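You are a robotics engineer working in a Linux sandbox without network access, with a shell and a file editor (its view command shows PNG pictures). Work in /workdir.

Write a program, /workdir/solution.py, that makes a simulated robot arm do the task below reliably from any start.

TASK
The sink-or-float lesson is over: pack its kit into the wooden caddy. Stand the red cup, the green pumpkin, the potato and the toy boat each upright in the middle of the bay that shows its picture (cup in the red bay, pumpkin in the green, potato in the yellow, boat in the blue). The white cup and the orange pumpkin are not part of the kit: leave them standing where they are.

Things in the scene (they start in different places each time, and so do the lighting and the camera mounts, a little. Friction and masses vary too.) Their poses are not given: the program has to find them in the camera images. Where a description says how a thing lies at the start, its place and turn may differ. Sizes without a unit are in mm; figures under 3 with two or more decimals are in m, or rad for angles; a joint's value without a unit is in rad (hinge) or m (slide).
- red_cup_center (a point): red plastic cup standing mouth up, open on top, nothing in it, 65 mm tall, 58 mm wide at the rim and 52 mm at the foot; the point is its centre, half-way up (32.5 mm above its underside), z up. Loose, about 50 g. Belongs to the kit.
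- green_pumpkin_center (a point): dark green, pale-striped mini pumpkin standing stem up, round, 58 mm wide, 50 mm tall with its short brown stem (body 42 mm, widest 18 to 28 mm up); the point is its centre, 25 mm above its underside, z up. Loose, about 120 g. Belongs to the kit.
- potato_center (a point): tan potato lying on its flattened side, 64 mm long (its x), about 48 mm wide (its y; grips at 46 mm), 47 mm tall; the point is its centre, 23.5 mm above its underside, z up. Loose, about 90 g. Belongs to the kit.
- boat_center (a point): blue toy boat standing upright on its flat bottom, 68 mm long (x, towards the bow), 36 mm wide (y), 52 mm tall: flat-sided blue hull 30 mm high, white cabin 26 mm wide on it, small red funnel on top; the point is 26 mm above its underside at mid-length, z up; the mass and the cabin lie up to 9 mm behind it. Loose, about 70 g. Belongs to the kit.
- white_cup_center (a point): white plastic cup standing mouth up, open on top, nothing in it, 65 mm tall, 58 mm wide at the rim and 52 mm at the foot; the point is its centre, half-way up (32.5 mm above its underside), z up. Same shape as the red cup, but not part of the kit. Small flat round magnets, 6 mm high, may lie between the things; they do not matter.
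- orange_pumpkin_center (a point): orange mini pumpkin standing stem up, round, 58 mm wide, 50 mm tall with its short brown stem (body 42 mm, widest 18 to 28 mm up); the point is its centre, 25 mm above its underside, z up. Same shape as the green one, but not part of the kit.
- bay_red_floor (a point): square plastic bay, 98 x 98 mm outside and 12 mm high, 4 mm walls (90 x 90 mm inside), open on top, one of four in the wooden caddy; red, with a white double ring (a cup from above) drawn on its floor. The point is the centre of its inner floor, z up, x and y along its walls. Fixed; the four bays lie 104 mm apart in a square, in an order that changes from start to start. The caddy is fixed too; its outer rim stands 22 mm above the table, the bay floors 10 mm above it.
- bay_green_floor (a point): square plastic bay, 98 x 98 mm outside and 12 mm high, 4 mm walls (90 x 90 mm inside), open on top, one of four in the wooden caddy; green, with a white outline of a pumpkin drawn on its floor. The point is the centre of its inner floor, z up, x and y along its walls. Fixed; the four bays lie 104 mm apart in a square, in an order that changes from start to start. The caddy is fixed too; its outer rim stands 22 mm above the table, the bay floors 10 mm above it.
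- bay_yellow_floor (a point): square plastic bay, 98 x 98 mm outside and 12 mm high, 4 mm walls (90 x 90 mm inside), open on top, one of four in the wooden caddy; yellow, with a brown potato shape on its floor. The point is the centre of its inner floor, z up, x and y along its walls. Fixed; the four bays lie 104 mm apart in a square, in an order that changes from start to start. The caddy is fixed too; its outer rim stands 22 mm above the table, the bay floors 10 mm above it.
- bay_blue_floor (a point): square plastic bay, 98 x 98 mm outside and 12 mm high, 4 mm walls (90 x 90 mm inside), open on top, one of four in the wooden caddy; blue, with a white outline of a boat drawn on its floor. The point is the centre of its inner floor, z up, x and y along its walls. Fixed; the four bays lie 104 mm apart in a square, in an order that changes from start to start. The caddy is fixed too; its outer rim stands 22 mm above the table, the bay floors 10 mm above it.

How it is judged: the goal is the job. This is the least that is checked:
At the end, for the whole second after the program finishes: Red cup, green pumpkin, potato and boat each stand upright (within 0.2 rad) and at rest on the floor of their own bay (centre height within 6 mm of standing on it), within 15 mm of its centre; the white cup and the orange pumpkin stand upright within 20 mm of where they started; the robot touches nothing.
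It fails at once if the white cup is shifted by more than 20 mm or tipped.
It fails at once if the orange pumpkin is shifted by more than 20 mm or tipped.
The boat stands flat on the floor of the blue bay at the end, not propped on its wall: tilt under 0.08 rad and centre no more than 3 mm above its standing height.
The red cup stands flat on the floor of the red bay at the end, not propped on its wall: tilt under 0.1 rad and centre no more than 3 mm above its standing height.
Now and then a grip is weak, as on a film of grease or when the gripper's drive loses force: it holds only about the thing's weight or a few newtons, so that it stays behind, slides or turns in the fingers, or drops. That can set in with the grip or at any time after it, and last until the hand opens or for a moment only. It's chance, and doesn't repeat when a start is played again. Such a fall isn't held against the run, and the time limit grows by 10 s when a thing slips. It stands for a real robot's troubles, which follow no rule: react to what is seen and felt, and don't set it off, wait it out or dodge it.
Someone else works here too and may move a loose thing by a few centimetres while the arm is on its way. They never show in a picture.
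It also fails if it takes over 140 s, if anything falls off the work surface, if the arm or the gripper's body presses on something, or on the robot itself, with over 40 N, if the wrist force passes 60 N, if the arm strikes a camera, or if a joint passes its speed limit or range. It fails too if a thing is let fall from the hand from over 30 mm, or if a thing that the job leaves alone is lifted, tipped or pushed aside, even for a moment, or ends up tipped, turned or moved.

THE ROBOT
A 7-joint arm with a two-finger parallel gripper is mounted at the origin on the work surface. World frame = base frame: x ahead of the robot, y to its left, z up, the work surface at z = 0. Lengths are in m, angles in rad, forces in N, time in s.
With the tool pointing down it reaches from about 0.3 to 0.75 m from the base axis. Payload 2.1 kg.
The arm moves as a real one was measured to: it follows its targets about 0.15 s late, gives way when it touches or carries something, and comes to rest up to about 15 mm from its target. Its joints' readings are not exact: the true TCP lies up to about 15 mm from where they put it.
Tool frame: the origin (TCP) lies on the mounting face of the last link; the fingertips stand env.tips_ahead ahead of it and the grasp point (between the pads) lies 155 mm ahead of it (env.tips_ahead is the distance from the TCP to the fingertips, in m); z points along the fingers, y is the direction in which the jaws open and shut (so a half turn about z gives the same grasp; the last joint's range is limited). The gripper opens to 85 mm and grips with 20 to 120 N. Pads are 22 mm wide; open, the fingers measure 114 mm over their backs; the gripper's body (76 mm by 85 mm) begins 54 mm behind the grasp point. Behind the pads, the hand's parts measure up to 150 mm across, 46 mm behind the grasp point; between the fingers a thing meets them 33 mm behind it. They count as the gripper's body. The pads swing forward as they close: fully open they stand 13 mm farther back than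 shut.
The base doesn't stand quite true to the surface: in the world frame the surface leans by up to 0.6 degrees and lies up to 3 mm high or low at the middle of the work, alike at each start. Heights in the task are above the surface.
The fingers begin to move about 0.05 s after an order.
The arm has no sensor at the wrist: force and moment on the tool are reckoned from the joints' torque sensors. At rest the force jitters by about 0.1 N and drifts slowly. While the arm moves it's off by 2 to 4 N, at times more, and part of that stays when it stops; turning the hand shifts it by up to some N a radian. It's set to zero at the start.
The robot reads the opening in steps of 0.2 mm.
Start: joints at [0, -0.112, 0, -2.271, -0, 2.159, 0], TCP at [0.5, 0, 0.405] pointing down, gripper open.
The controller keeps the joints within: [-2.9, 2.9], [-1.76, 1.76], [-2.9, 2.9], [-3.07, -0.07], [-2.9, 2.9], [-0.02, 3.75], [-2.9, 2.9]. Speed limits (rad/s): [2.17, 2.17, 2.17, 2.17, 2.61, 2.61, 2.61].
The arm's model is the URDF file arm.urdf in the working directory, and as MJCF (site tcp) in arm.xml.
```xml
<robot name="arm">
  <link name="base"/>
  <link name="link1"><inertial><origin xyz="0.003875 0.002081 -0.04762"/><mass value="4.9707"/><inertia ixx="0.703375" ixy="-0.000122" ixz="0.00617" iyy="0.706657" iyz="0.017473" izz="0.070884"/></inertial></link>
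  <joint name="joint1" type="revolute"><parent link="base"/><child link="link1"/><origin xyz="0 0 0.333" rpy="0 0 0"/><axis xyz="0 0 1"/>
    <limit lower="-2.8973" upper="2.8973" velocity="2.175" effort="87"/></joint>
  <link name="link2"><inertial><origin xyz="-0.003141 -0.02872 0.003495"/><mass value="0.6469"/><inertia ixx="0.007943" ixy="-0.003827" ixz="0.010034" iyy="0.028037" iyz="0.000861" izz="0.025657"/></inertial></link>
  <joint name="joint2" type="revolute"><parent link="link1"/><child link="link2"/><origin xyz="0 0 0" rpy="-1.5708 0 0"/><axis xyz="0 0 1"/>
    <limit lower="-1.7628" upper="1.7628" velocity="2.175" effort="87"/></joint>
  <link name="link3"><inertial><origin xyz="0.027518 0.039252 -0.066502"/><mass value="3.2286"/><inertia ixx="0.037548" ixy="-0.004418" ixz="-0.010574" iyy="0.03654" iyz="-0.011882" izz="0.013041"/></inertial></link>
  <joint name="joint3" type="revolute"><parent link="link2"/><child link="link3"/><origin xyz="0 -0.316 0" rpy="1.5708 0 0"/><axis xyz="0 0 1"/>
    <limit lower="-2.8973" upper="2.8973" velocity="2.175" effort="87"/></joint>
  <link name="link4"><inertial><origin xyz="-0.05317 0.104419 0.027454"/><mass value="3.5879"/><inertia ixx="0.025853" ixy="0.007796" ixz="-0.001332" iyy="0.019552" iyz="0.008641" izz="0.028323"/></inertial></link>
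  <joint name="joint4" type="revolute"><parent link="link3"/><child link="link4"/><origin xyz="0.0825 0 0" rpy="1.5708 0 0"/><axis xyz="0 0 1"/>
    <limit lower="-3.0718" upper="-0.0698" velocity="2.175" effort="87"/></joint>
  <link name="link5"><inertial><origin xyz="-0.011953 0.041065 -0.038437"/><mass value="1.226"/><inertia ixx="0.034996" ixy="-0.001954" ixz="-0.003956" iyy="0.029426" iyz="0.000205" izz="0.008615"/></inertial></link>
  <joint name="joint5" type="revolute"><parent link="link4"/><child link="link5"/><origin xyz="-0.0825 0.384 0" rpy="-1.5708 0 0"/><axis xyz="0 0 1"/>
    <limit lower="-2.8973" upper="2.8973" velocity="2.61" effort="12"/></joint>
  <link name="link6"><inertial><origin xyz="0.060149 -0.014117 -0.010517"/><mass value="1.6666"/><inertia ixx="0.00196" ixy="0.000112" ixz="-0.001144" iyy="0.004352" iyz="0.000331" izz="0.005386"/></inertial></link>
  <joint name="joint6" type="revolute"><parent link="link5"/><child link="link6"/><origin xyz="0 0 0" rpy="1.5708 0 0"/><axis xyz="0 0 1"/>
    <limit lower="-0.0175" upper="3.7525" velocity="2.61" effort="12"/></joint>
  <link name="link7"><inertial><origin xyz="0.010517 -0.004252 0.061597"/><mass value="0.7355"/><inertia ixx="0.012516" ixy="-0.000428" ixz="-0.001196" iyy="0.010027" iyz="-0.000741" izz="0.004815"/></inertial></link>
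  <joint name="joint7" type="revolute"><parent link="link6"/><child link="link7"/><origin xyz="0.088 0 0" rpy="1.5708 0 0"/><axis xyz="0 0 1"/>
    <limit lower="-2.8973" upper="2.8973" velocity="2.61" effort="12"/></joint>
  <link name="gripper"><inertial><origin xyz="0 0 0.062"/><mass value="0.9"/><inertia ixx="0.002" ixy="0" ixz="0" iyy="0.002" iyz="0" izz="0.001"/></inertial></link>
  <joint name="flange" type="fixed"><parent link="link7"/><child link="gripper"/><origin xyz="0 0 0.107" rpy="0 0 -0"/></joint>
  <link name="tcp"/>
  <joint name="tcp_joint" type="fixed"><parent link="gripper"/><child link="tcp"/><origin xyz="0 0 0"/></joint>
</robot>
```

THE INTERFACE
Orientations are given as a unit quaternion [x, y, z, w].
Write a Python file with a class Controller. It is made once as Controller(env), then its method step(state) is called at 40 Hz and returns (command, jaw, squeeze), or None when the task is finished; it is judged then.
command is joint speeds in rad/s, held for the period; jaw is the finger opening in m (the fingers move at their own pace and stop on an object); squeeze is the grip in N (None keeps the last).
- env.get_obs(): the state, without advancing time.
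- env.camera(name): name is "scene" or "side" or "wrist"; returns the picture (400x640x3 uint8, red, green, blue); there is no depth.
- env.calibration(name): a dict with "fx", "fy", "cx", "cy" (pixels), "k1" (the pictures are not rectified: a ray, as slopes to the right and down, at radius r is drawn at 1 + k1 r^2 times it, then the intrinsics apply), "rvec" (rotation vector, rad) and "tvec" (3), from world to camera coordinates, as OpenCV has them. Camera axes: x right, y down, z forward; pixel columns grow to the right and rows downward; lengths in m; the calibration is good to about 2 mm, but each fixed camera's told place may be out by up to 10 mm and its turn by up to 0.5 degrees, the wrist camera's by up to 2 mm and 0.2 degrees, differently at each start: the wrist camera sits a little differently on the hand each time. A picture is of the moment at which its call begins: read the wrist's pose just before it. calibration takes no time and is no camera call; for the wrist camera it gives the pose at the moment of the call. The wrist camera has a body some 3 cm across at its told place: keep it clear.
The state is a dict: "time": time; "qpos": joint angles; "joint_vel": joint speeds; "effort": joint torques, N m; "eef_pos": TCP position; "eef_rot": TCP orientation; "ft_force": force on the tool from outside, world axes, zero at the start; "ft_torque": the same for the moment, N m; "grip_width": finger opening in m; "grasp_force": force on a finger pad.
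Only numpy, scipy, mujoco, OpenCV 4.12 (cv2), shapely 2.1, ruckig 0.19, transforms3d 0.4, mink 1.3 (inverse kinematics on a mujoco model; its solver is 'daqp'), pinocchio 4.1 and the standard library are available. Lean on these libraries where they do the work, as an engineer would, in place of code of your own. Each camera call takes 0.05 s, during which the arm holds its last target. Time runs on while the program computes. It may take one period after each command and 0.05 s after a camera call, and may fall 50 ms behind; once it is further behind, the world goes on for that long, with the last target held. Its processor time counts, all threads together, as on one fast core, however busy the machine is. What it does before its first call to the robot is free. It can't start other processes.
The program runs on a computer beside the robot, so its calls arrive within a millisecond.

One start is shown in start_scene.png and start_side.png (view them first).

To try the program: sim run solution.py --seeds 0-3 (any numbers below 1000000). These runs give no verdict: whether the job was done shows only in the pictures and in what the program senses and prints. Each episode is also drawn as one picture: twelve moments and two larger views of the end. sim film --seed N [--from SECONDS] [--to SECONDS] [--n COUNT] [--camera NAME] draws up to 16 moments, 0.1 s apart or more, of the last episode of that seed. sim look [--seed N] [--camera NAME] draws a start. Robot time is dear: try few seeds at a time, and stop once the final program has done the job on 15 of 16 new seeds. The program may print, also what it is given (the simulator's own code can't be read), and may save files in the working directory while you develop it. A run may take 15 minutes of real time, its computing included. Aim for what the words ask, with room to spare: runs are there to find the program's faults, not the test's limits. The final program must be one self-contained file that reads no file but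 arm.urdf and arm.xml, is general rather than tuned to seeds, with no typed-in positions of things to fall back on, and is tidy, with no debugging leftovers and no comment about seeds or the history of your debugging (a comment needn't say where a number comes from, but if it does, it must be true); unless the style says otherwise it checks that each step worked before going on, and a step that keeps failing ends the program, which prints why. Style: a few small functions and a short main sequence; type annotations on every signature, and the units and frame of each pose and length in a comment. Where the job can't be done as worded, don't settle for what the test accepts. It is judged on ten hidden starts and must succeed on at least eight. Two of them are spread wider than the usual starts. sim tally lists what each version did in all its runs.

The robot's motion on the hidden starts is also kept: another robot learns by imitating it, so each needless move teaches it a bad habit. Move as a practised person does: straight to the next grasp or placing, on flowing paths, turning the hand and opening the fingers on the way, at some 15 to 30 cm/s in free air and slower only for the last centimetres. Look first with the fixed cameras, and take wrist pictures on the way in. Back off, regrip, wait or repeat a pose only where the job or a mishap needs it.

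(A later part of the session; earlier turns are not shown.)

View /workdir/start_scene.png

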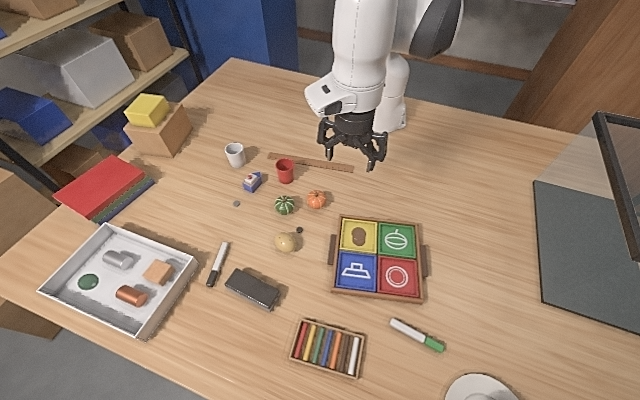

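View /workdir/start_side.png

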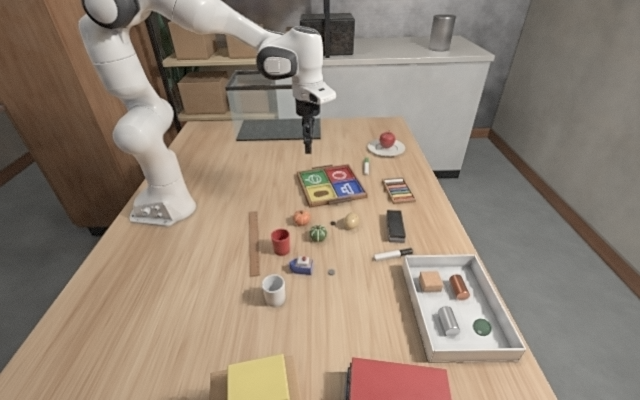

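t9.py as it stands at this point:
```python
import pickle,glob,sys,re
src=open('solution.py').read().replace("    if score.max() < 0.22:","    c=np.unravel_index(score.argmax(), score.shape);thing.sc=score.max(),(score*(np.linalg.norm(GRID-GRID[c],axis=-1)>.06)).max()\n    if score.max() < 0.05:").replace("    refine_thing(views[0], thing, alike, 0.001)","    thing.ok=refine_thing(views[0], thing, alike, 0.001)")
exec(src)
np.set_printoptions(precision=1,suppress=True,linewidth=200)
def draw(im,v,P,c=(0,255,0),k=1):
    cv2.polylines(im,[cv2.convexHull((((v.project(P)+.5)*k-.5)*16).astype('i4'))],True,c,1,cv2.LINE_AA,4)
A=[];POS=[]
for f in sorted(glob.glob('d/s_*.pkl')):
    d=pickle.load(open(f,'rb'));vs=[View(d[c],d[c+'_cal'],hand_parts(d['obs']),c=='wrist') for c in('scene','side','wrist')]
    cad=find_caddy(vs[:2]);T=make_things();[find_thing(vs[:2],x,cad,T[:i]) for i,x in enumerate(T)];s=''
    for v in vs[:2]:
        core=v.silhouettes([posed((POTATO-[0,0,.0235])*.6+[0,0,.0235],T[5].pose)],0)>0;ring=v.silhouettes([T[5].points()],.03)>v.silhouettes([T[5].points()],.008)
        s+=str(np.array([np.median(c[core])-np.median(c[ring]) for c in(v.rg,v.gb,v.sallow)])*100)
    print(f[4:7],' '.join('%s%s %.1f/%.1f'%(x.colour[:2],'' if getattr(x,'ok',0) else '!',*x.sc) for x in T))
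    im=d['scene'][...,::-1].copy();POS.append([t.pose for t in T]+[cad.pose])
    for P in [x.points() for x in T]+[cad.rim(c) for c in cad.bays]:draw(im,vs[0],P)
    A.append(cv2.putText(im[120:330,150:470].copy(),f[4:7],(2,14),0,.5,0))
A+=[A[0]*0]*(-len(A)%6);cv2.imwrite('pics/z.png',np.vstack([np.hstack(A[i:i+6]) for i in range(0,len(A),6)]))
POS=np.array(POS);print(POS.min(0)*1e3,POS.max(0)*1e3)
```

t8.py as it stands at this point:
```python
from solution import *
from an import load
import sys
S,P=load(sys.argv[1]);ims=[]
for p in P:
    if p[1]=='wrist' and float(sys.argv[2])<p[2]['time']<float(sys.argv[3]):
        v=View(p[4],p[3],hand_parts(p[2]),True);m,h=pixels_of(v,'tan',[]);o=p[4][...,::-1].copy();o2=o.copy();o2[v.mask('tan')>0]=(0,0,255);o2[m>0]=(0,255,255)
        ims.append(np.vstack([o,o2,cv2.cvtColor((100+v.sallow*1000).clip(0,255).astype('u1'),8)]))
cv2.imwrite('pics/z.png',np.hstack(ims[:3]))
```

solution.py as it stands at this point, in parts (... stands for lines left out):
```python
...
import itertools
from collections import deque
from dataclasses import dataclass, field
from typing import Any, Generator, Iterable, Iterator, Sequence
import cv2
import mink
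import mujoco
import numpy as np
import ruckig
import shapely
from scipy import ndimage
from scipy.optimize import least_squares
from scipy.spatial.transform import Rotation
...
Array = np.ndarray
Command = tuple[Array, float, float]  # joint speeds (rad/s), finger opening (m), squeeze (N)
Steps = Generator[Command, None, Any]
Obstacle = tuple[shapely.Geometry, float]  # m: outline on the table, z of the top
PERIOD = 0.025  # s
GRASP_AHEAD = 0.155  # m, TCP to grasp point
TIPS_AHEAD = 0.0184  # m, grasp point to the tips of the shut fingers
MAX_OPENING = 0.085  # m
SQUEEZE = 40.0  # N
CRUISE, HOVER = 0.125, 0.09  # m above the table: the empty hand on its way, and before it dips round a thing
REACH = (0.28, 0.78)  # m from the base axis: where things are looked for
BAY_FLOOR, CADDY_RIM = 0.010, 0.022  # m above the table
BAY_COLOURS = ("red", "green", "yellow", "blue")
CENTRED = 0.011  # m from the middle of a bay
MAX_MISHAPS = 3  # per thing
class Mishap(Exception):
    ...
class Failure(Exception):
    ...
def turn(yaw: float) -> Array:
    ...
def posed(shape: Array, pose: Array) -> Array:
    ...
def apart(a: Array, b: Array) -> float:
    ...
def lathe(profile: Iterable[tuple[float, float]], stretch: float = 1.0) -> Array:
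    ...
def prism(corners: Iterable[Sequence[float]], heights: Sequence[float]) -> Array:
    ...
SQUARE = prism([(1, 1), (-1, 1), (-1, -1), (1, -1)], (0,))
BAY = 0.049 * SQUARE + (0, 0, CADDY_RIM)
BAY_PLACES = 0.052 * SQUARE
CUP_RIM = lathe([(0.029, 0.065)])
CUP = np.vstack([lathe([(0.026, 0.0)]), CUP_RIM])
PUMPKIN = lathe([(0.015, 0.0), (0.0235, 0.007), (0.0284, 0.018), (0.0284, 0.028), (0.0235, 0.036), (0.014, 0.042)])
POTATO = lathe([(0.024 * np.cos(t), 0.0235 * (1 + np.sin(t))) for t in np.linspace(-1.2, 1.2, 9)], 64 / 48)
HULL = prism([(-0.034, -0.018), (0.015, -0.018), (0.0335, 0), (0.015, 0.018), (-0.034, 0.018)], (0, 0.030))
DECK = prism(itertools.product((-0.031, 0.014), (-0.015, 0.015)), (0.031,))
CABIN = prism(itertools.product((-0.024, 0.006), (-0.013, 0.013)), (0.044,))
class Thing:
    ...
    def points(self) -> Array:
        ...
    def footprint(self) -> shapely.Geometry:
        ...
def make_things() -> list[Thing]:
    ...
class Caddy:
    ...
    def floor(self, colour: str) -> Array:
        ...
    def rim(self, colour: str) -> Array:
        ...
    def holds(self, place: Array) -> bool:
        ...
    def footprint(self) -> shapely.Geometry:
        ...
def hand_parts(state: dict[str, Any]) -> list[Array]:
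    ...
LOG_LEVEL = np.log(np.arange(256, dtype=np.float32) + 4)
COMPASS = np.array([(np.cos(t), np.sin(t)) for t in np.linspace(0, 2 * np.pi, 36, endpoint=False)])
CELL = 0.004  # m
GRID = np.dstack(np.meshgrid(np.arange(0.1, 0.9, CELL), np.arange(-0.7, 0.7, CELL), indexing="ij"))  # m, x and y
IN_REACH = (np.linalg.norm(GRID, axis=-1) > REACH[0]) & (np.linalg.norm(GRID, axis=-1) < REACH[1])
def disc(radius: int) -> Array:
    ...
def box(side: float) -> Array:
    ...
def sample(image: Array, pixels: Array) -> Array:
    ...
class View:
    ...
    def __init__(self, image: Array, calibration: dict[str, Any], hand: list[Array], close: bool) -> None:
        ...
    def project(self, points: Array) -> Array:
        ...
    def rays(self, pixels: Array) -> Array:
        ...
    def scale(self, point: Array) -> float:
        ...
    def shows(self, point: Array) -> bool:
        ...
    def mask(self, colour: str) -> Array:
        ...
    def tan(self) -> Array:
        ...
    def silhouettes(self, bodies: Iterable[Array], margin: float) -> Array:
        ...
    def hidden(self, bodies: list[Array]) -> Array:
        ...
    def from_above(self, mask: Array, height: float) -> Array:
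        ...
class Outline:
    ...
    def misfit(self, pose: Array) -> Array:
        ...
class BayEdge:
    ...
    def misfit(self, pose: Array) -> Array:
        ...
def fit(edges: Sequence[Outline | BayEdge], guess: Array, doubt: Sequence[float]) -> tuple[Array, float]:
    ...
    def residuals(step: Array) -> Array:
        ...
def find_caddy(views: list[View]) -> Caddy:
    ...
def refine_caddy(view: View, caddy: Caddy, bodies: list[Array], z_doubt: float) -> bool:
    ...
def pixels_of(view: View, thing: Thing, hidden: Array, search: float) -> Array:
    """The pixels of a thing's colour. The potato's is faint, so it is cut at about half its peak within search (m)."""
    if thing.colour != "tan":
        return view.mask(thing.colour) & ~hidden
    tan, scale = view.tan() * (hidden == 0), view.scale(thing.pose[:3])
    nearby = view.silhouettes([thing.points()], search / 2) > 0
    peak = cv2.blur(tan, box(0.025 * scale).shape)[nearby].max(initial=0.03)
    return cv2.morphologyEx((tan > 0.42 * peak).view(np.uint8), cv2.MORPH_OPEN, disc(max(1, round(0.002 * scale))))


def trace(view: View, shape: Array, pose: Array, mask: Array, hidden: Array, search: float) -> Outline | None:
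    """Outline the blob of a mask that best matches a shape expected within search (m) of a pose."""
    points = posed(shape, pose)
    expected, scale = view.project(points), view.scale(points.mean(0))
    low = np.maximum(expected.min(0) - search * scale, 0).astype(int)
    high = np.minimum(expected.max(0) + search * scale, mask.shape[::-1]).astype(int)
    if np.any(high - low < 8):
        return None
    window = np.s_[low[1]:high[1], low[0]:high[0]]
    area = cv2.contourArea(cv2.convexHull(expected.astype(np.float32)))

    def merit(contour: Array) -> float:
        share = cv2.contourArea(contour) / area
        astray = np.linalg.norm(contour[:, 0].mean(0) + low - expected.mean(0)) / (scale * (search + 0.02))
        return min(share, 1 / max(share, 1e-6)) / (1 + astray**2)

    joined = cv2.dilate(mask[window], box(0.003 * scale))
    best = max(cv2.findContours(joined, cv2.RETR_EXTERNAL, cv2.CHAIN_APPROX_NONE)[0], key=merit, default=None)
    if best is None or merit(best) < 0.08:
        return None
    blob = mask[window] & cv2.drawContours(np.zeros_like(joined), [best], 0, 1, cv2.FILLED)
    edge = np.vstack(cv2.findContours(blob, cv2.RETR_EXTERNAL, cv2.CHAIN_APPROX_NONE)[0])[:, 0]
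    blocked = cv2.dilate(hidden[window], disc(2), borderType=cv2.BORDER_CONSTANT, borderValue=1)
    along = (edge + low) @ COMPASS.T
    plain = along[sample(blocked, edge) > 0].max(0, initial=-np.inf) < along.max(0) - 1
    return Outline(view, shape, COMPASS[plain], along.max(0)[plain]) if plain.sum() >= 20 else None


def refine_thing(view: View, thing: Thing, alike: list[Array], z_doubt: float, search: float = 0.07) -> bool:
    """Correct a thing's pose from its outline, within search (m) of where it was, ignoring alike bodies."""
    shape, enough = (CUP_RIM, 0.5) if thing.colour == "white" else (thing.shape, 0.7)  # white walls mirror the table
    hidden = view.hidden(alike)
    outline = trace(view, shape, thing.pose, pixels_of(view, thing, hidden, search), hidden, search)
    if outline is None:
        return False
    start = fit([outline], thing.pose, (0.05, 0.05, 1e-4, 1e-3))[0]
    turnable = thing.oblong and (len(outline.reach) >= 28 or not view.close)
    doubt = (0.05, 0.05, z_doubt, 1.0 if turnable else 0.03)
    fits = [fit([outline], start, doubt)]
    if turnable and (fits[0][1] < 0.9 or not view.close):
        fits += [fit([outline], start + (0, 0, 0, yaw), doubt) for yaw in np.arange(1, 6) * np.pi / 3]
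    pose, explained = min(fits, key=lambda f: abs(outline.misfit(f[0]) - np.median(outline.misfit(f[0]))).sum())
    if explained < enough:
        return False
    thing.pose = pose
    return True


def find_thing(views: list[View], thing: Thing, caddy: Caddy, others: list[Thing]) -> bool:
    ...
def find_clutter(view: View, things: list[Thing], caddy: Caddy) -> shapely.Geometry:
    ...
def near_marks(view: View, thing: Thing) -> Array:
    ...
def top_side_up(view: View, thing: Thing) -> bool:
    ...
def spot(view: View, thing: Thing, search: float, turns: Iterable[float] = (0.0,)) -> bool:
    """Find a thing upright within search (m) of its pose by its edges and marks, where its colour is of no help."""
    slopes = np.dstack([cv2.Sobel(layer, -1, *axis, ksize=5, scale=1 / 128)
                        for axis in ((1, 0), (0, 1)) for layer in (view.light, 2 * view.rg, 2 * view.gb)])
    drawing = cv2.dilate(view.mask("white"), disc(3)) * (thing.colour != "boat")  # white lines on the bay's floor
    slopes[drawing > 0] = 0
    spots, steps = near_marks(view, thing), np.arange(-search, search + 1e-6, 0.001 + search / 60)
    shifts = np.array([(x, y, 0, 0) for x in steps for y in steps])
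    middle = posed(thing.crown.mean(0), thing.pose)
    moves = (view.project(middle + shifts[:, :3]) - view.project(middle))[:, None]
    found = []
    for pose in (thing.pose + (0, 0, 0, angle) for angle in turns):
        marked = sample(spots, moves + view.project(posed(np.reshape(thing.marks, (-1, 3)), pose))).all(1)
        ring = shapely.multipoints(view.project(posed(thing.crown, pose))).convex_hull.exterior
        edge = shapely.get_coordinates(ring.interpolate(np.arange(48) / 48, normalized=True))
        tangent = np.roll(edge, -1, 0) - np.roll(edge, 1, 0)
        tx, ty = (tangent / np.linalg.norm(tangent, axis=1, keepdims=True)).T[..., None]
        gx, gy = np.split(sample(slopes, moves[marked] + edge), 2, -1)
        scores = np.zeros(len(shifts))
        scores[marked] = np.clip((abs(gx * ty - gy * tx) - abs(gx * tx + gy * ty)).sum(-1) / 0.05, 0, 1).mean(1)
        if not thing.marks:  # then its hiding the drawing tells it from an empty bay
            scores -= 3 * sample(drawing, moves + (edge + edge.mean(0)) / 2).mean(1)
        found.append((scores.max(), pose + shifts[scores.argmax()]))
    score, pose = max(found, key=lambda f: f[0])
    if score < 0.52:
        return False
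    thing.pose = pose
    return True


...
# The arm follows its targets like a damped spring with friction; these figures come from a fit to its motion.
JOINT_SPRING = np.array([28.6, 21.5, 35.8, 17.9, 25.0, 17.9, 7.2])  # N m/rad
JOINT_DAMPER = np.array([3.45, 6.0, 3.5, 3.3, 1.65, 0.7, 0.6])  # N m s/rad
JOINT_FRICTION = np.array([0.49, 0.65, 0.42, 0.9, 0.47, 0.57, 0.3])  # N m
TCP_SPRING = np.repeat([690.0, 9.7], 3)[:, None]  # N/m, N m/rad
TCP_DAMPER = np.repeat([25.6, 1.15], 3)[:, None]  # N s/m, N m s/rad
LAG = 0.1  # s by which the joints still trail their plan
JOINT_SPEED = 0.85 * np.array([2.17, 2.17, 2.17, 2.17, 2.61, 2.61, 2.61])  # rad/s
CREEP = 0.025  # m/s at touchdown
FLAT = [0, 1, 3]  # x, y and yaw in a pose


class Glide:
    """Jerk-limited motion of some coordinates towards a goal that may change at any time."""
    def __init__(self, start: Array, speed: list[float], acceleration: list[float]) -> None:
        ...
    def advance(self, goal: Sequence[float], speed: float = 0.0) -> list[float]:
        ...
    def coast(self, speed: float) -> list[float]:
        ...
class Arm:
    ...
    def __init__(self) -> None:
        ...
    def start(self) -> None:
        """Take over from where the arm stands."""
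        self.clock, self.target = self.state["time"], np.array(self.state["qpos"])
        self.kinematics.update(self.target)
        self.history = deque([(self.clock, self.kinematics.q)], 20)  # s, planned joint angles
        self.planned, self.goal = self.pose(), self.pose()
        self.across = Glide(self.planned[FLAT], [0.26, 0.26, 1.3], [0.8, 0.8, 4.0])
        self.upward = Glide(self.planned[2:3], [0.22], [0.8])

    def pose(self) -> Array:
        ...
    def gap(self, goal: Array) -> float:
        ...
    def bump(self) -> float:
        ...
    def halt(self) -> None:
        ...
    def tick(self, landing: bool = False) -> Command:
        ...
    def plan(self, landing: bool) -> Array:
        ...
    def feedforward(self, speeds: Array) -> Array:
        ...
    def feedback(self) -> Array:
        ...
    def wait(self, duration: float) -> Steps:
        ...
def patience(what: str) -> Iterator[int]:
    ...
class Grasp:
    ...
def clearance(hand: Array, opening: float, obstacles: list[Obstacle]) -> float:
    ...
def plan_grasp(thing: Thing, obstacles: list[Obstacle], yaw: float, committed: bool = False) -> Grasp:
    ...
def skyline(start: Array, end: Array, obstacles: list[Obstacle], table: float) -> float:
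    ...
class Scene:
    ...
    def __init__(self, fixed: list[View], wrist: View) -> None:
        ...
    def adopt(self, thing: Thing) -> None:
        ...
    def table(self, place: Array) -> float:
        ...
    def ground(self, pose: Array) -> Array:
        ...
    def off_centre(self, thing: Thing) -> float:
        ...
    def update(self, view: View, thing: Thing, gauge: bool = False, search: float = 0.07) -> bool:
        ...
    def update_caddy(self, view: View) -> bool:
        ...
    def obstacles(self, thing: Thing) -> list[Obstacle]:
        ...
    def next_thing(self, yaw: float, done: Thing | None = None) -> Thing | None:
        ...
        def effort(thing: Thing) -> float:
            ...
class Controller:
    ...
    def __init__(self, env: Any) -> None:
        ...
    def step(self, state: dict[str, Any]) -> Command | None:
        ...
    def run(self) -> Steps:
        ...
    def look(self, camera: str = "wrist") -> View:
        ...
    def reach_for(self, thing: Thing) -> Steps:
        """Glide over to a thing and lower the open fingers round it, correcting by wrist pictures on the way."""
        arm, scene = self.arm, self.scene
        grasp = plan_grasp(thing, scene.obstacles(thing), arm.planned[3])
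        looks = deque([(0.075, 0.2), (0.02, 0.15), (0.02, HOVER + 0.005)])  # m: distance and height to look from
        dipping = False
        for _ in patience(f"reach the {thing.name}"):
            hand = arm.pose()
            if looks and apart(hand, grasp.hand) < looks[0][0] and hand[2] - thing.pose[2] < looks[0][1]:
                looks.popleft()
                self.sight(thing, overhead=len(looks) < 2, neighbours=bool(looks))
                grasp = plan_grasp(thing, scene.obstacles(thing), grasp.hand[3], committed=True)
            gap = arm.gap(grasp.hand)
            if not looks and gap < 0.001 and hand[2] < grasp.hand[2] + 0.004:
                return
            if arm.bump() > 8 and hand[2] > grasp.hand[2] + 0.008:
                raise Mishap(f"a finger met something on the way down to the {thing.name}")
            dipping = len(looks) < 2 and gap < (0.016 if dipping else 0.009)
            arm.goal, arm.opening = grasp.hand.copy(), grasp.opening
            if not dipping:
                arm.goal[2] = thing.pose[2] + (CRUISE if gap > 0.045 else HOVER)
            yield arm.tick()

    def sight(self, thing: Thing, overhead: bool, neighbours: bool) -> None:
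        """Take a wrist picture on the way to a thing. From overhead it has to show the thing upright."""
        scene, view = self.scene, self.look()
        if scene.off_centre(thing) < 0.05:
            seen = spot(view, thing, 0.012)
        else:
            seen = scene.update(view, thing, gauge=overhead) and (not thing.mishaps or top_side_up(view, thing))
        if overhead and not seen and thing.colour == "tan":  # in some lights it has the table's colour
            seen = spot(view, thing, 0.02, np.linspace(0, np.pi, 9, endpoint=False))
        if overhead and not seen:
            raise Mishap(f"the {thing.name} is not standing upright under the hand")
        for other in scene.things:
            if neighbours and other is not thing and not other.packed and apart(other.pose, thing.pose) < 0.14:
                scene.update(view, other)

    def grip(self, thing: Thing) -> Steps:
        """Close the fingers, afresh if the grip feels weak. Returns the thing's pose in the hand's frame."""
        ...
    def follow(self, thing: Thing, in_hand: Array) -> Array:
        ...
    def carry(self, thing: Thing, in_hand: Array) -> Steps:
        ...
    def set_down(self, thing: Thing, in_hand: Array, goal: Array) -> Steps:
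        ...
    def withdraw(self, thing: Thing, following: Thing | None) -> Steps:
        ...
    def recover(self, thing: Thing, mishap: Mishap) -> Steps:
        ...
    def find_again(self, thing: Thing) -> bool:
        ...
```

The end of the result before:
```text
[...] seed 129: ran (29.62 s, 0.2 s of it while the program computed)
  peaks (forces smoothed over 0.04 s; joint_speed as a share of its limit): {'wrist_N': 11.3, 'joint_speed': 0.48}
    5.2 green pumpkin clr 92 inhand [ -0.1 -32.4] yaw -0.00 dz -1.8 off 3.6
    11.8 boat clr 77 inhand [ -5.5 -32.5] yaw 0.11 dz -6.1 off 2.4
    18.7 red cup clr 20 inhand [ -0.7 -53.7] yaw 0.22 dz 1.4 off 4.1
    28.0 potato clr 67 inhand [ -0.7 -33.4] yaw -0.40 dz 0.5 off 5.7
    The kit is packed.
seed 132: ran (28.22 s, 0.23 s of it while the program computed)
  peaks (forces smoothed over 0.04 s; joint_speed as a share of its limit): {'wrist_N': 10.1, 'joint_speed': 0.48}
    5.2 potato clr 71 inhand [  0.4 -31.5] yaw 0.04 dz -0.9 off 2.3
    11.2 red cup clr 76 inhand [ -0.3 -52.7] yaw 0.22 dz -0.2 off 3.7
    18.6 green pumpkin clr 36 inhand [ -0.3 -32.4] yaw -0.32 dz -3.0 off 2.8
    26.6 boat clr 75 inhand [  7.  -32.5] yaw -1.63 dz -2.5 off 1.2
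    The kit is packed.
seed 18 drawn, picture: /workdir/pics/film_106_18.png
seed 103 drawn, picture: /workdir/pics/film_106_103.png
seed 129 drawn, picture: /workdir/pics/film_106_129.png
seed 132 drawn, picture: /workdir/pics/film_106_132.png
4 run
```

```bash
cd /workdir; cat an.py; timeout 100 python an.py 103 11 18
```

View /workdir/pics/o.png

View /workdir/pics/p.png

```text
import pickle,sys,numpy as np,cv2
from plot import panel
from scipy.spatial.transform import Rotation as Ro
def load(s):
    f=open(f'd/run_{s}.pkl','rb');L=[]
    try:
        while 1:L.append(pickle.load(f))
    except Exception: pass
    return [l for l in L if l[0]=='st'],[l for l in L if l[0]=='pic']
if __name__=='__main__':
    S,P=load(sys.argv[1]);t0,t1=map(float,sys.argv[2:4]) if len(sys.argv)>2 else (0,999)
    S=[s for s in S if t0<=s[1]['time']<=t1];P=[p for p in P if t0<=p[2]['time']<=t1]
    t=np.array([s[1]['time'] for s in S]);R=Ro.from_quat([s[1]['eef_rot'] for s in S]).as_matrix()
    X=np.array([s[1]['eef_pos'] for s in S])+.155*R[:,:,2];Pl=np.array([s[2] for s in S]);V=np.gradient(X,t,axis=0)
    Pd=np.stack([np.interp(t-.16,t,Pl[:,i]) for i in range(3)],1)
    cv2.imwrite('pics/p.png',np.vstack([panel(t,np.c_[X[:,2],Pl[:,2]],'z'),panel(t,np.c_[np.hypot(*V[:,:2].T),V[:,2],np.gradient(Pl[:,3],t)/5],'vxy vz w/5'),panel(t,(X-Pd)*1e3,'err'),panel(t,[s[1]['ft_force'] for s in S],'F'),panel(t,[(s[1]['grip_width']*1e3,s[1]['grasp_force']) for s in S],'w,f'),panel(t,[s[4]*1e3 if s[4]<.2 else 0 for s in S],'cpu',H=120)]))
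    ims=[cv2.putText(cv2.resize(p[4][...,::-1],(480,300),interpolation=cv2.INTER_AREA),'%.2f'%p[2]['time'],(5,20),0,.6,(0,0,0),2) for p in P][:28]
    ims+=[ims[0]*0]*(-len(ims)%4)
    cv2.imwrite('pics/o.png',np.vstack([np.hstack(ims[i:i+4]) for i in range(0,len(ims),4)]))
```

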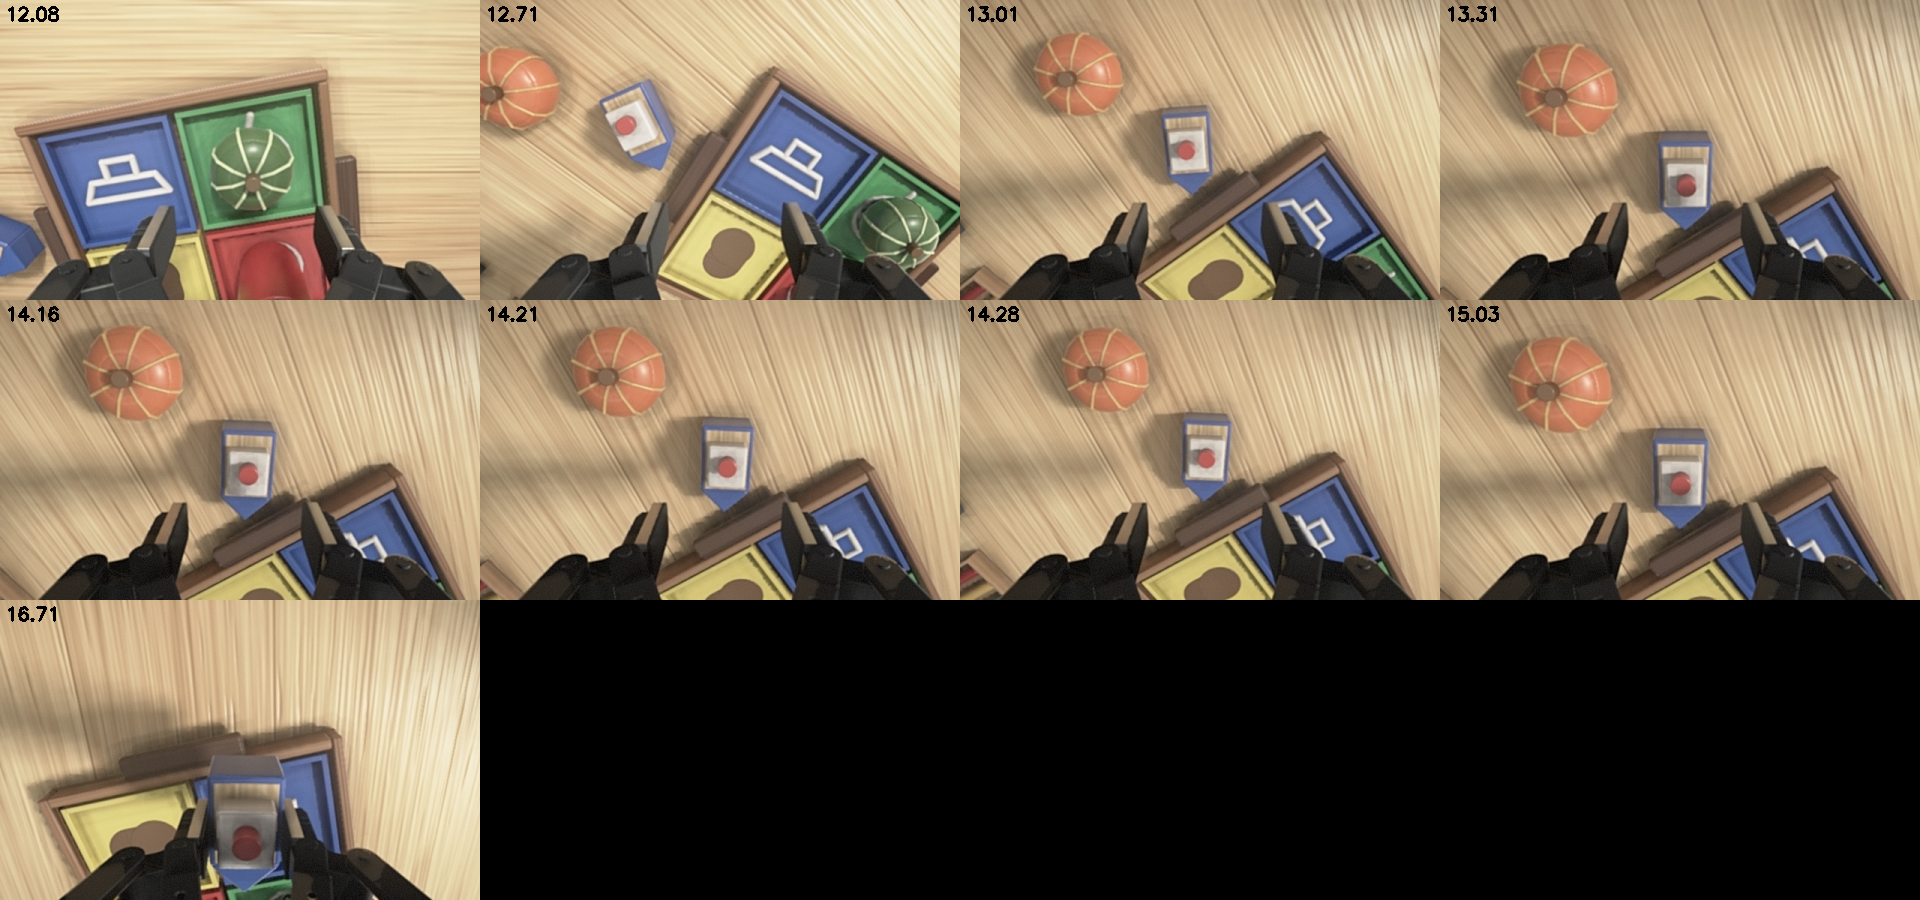

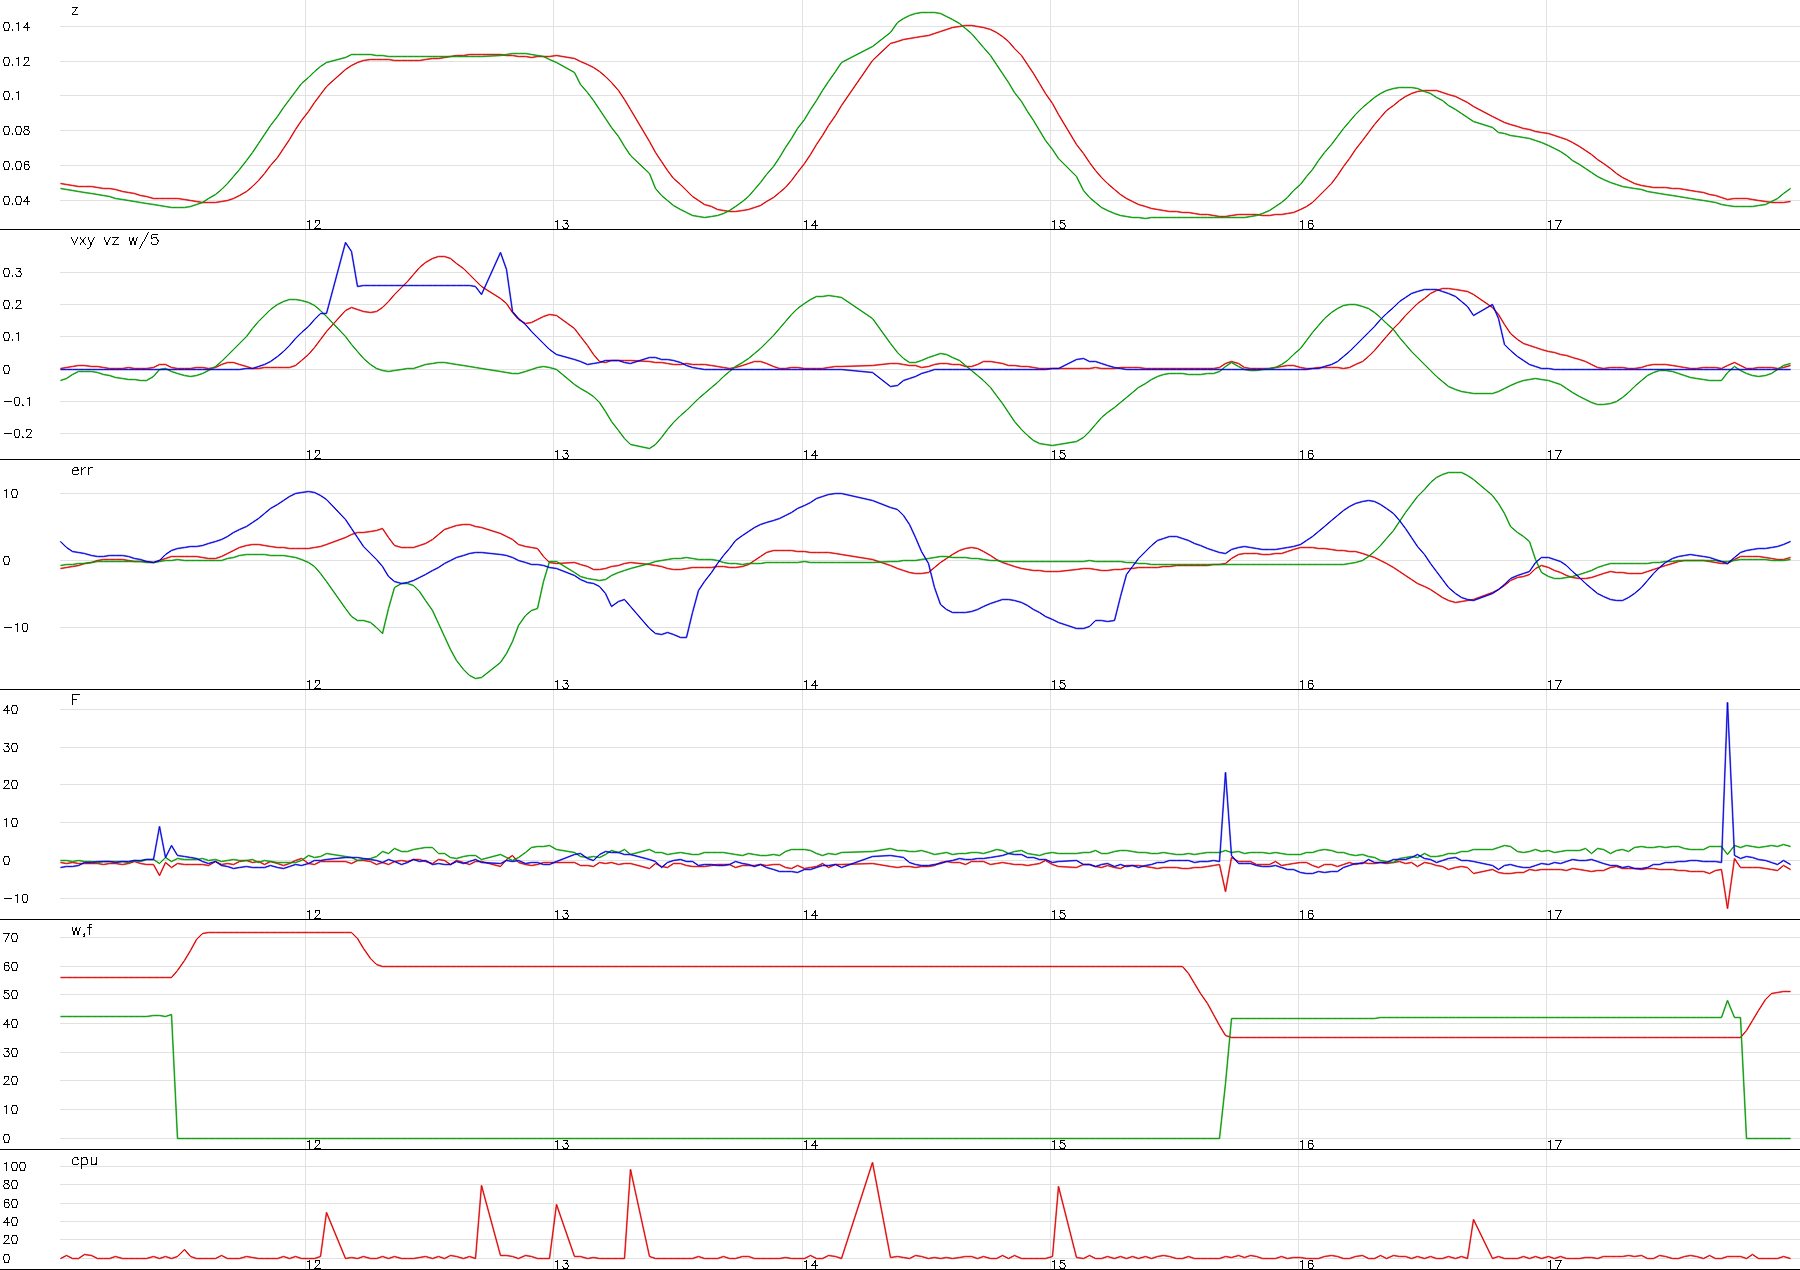

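```bash
cd /workdir; cat > t14.py <<'E'
import glob,re,sys
from an import load
src=open('solution.py').read().replace("    if explained < enough:","    thing.ex=explained\n    if explained < enough:")
exec(src)
for s in [int(re.findall(r'\d+',f)[0]) for f in sorted(glob.glob('d/run_*.pkl'))]:
    S,P=load(s);V=np.array([x[1]['joint_vel'] for x in S]);i=np.unravel_index(abs(V).argmax(),V.shape)
    out={}
    for p in P:
        if p[1]!='wrist' or len(p)<7 or not p[5] or len(p[5][0])<3: continue
        o=p[2];h=np.array(o['eef_pos'])-[0,0,.155]
        if o['grasp_force']>1: continue
        T=make_things()
        for t in T:
            for n,po,pk in p[5]:
                if n==t.name: t.pose=po.copy();t.packed=pk
        try: cad=Caddy(**p[6])
        except Exception: continue
        for t in T:
            if t.bay and apart(t.pose,h)<.035 and not cad.holds(t.pose):
                v=View(p[4],p[3],hand_parts(o),True);t.ex=0;z=t.pose[2]
                ok=refine_thing(v,t,[cad.rim(t.bay)]+[u.points() for u in T if {t.colour,u.colour}=={'boat','white'}],.003)
                out.setdefault(t.name[0],[]).append('%.1f(%.2f)'%(t.pose[2]*1e3,t.ex) if ok else 'X(%.2f)'%t.ex)
    print(s,'j%d %.2f@%.1f'%(i[1]+1,V[i],S[i[0]][1]['time']),' | '.join(k+' '+' '.join(out[k]) for k in sorted(out)))
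E
timeout 900 python t14.py
```

```text
0 j2 1.05@0.8 
1 j2 1.07@0.8 
10 j4 0.73@24.3 
103 j7 -2.20@12.5 b -1.1(0.97) X(0.69) 2.9(0.75) -0.5(0.78) 0.7(0.75) 0.0(0.78) | g -1.9(1.00) -0.5(0.97) | p -0.8(1.00) 0.2(1.00) | r -0.3(1.00) 0.5(1.00)
11 j7 -1.70@12.3 
12 j7 -0.96@14.7 
129 j2 1.05@0.8 b -2.4(0.97) -1.6(0.94) | g -6.0(1.00) -4.0(1.00) | p X(0.42) X(0.25) | r 0.6(0.92) 0.9(0.94)
13 j7 -1.45@14.1 
132 j2 1.04@0.8 b 0.7(1.00) 0.7(1.00) | g -2.1(1.00) -2.9(1.00) | p X(0.53) X(0.39) | r 0.7(0.83) -0.3(0.86)
14 j7 -0.76@16.9 
15 j7 -1.05@6.7 
16 j2 1.08@0.8 
17 j4 1.17@15.2 b 0.4(1.00) -0.1(1.00) | g 1.3(1.00) 1.7(1.00) | p 1.3(1.00) 2.5(1.00) | r 3.2(0.89) 4.0(0.83)
18 j2 -0.71@10.2 b 1.9(1.00) 1.3(1.00) | g 2.3(1.00) 3.1(1.00) | p 0.9(1.00) -0.7(1.00) | r 2.2(1.00) 2.9(1.00)
19 j7 -1.05@6.7 b -1.4(0.83) -2.4(0.94) | g -3.0(1.00) -1.4(1.00) | p -1.9(1.00) -0.3(0.97) | r -1.3(0.75) -1.8(0.97)
2 j7 -1.66@16.0 b 1.9(1.00) 0.5(0.94) | g -2.9(1.00) -2.7(0.97) | p -5.0(1.00) -5.7(1.00) | r -4.5(0.94) -2.4(0.94)
20 j7 1.19@23.3 b 1.8(0.94) 2.7(1.00) | g -2.3(1.00) -1.4(1.00) | p 1.6(1.00) 3.1(1.00) | r -1.0(0.92) 0.7(0.94)
3 j7 -1.60@17.6 b -3.3(1.00) -2.7(0.97) | g -6.5(1.00) -8.0(1.00) -5.1(0.89) | p -5.0(1.00) -5.8(0.94) | r 1.4(0.92) 2.5(0.90)
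4 j4 1.23@5.4 b -2.6(0.92) | p -2.0(1.00) -0.0(1.00) | r 1.3(0.94) 1.2(0.94) X(0.36)
5 j7 1.54@21.0 b -0.3(0.94) -0.6(0.97) | g -5.1(1.00) -4.9(1.00) | p -11.5(0.97) -4.7(1.00) | r 0.6(0.83) 0.8(0.97)
6 j7 -1.28@18.2 b 0.1(1.00) 3.1(1.00) | g -5.3(1.00) -4.1(1.00) 0.5(0.92) | p 0.7(1.00) 1.3(0.97) | r 1.6(0.97) 2.6(0.97)
7 j7 -1.59@5.5 b -0.3(1.00) -0.3(1.00) | g -5.3(0.94) -3.6(0.89) | p -3.8(0.97) -2.9(0.92) | r 5.2(1.00) 5.4(1.00)
8 j7 -1.68@1.0 b 0.5(1.00) 1.1(1.00) | g 0.6(1.00) 3.2(0.97) | p -1.8(1.00) 0.4(1.00) | r 3.7(0.92) 2.3(0.92)
9 j7 1.20@2.8 b -5.8(0.97) -4.0(0.92) | g -1.7(0.97) -2.6(1.00) | p 1.5(1.00) 1.7(1.00) | r 1.9(0.72) -1.2(0.89)
```

```bash
cd /workdir; cat > t15.py <<'E'
import glob,re,sys
from an import load
src=open('solution.py').read().replace("    if score < 0.52:","    thing.sc=score\n    if score < 0.52:")
exec(src)
A=[]
for s in sys.argv[1:]:
    S,P=load(s)
    for p in P:
        if p[1]!='wrist' or not p[5]: continue
        o=p[2];h=np.array(o['eef_pos'])-[0,0,.155]
        if o['grasp_force']>1: continue
        t=make_things()[5];t.pose=p[5][5][1].copy();cad=Caddy(**p[6])
        if apart(t.pose,h)<.1 and not cad.holds(t.pose):
            v=View(p[4],p[3],hand_parts(o),True);im=p[4][...,::-1].copy();old=t.pose.copy()
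            tan=cv2.cvtColor(np.clip(128+v.tan()*1500,0,255).astype('u1'),cv2.COLOR_GRAY2BGR)
            m=pixels_of(v,t,v.hidden([]),.07);cv2.drawContours(tan,cv2.findContours(m,0,1)[0],-1,(0,0,255))
            ok=spot(v,t,.02,np.linspace(0,np.pi,9,endpoint=False));print(s,o['time'],ok,round(t.sc,2),np.round((t.pose-old)*[1e3,1e3,1e3,57]))
            cv2.polylines(im,[cv2.convexHull(v.project(t.points()).astype('i4'))],True,(0,255,0))
            A.append(np.vstack([im[50:380,120:520],tan[50:380,120:520]]))
A+=[A[0]*0]*(-len(A)%3);cv2.imwrite('pics/z.png',np.vstack([np.hstack(A[i:i+3]) for i in range(0,len(A),3)]))
E
timeout 100 python t15.py 129 132
```

View /workdir/pics/z.png

```text
129 14.075 True 0.6 [-16.   0.   0.   0.]
129 20.85 True 0.6 [-19.  -1.   0.   0.]
129 21.125 True 0.54 [-20.   3.   0. 159.]
129 21.475 True 0.64 [-3.  0.  0. 20.]
132 1.15 True 0.65 [-9. -4.  0.  0.]
132 1.375 True 0.58 [-7. -3.  0.  0.]
132 1.8 True 0.69 [-4. -1.  0.  0.]
```

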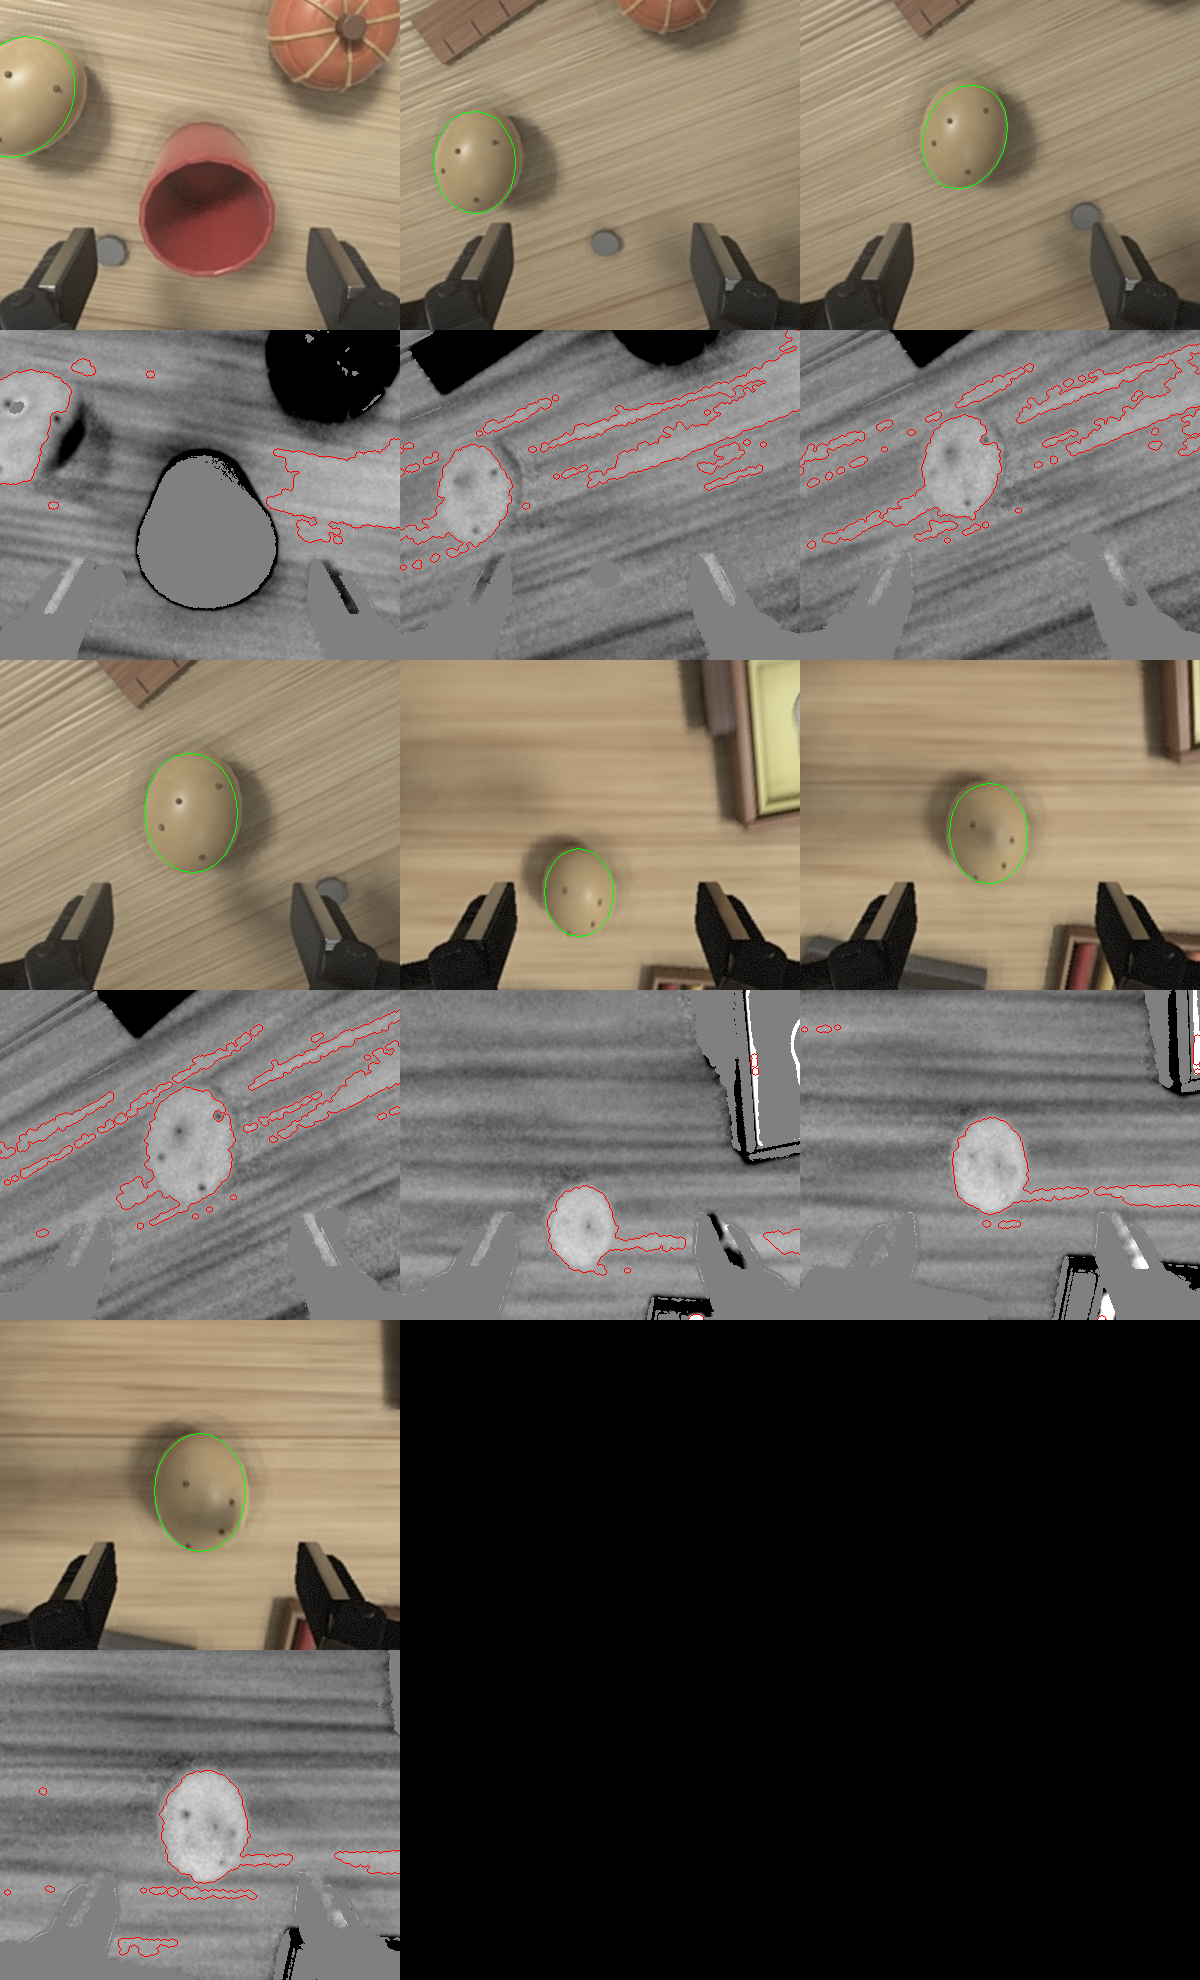

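```bash
cd /workdir; python - <<'E'
s=open('solution.py').read()
old=s[s.index("    return cv2.morphologyEx((tan > 0.42"):s.index("\n\ndef trace(")]
s=s.replace(old,'''    mask = cv2.morphologyEx((tan > 0.42 * peak).view(np.uint8), cv2.MORPH_OPEN, disc(1))
    cv2.drawContours(mask, cv2.findContours(mask, cv2.RETR_EXTERNAL, cv2.CHAIN_APPROX_SIMPLE)[0], -1, 1, cv2.FILLED)
    shallow = cv2.distanceTransform(mask, cv2.DIST_L2, 5) < 0.012 * scale  # streaks of grain have no core
    return mask & (cv2.distanceTransform(shallow.view(np.uint8), cv2.DIST_L2, 5) < 0.014 * scale + 1)
''')
s=s.replace('''        dipping = False
        for _ in patience(f"reach''','''        sighted = dipping = False
        for _ in patience(f"reach''')
s=s.replace('''                self.sight(thing, overhead=len(looks) < 2, neighbours=bool(looks))
''','''                overhead = len(looks) < 2
                sighted |= self.sight(thing, overhead, neighbours=bool(looks)) and overhead
                if not looks and not sighted:
                    raise Mishap(f"the {thing.name} is not standing upright under the hand")
''')
s=s.replace("dipping = len(looks) < 2 and gap <","dipping = sighted and gap <")
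s=s.replace('''neighbours: bool) -> None:
        """Take a wrist picture on the way to a thing. From overhead it has to show the thing upright."""''','''neighbours: bool) -> bool:
        """Take a wrist picture on the way to a thing. Returns whether it shows the thing standing upright."""''')
s=s.replace('''        if overhead and not seen:
            raise Mishap(f"the {thing.name} is not standing upright under the hand")
''','')
s=s.replace('''                scene.update(view, other)

''','''                scene.update(view, other)
        return seen

''')
s=s.replace("JOINT_SPEED = 0.85","JOINT_SPEED = 0.72").replace("[0.26, 0.26, 1.3]","[0.26, 0.26, 1.15]")
open('solution.py','w').write(s)
E
timeout 900 python t14.py | sed 's/.*| p/p/;s/| r.*//' ; timeout 600 python t9.py | grep -e '!' -e '\['
```

```text
0 j2 1.05@0.8 
1 j2 1.07@0.8 
10 j4 0.73@24.3 
p -0.6(1.00) 1.1(0.94) 
11 j7 -1.70@12.3 
12 j7 -0.96@14.7 
p X(0.58) 2.3(1.00) 
13 j7 -1.45@14.1 
p -2.4(0.89) -3.0(1.00) 
14 j7 -0.76@16.9 
15 j7 -1.05@6.7 
16 j2 1.08@0.8 
p 1.5(1.00) 2.6(1.00) 
p 1.7(1.00) 0.2(0.97) 
p -1.7(1.00) -0.2(0.97) 
p -4.8(1.00) -5.6(1.00) 
p 1.8(1.00) 3.3(1.00) 
p -5.0(1.00) -5.5(0.97) 
p -1.8(1.00) 0.0(1.00) 
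p -10.0(0.97) -4.2(1.00) 
p 0.8(1.00) 1.6(0.94) 
p -3.8(1.00) -2.7(0.92) 
p -1.7(1.00) 0.4(1.00) 
p 1.6(1.00) 2.0(1.00) 
131 re 1.2/0.1 gr 1.3/0.0 or 1.1/0.2 wh! 0.8/0.6 bo 0.8/0.1 ta 1.1/0.1
[[  366.9  -465.5    -0.1    -1.8]
 [  312.9  -482.4    -0.1    -2.4]
 [  290.5  -493.8    -0.     -1.4]
 [  386.3  -412.     -0.     -1.7]
 [  316.7  -459.     -0.1 -1490.8]
 [  323.7  -476.4    -0.  -1253.4]
 [  420.2    48.     -0.   -254. ]] [[ 705.9   51.2    0.     1.9]
 [ 674.4   38.2   -0.     1.7]
 [ 673.1  -34.1    0.1    2. ]
 [ 706.2  -15.8    0.1    1.3]
 [ 688.7    5.6    0.1 5903.9]
 [ 702.7   33.6    0.  6645.4]
 [ 629.5  344.6    0.   253.2]]
```

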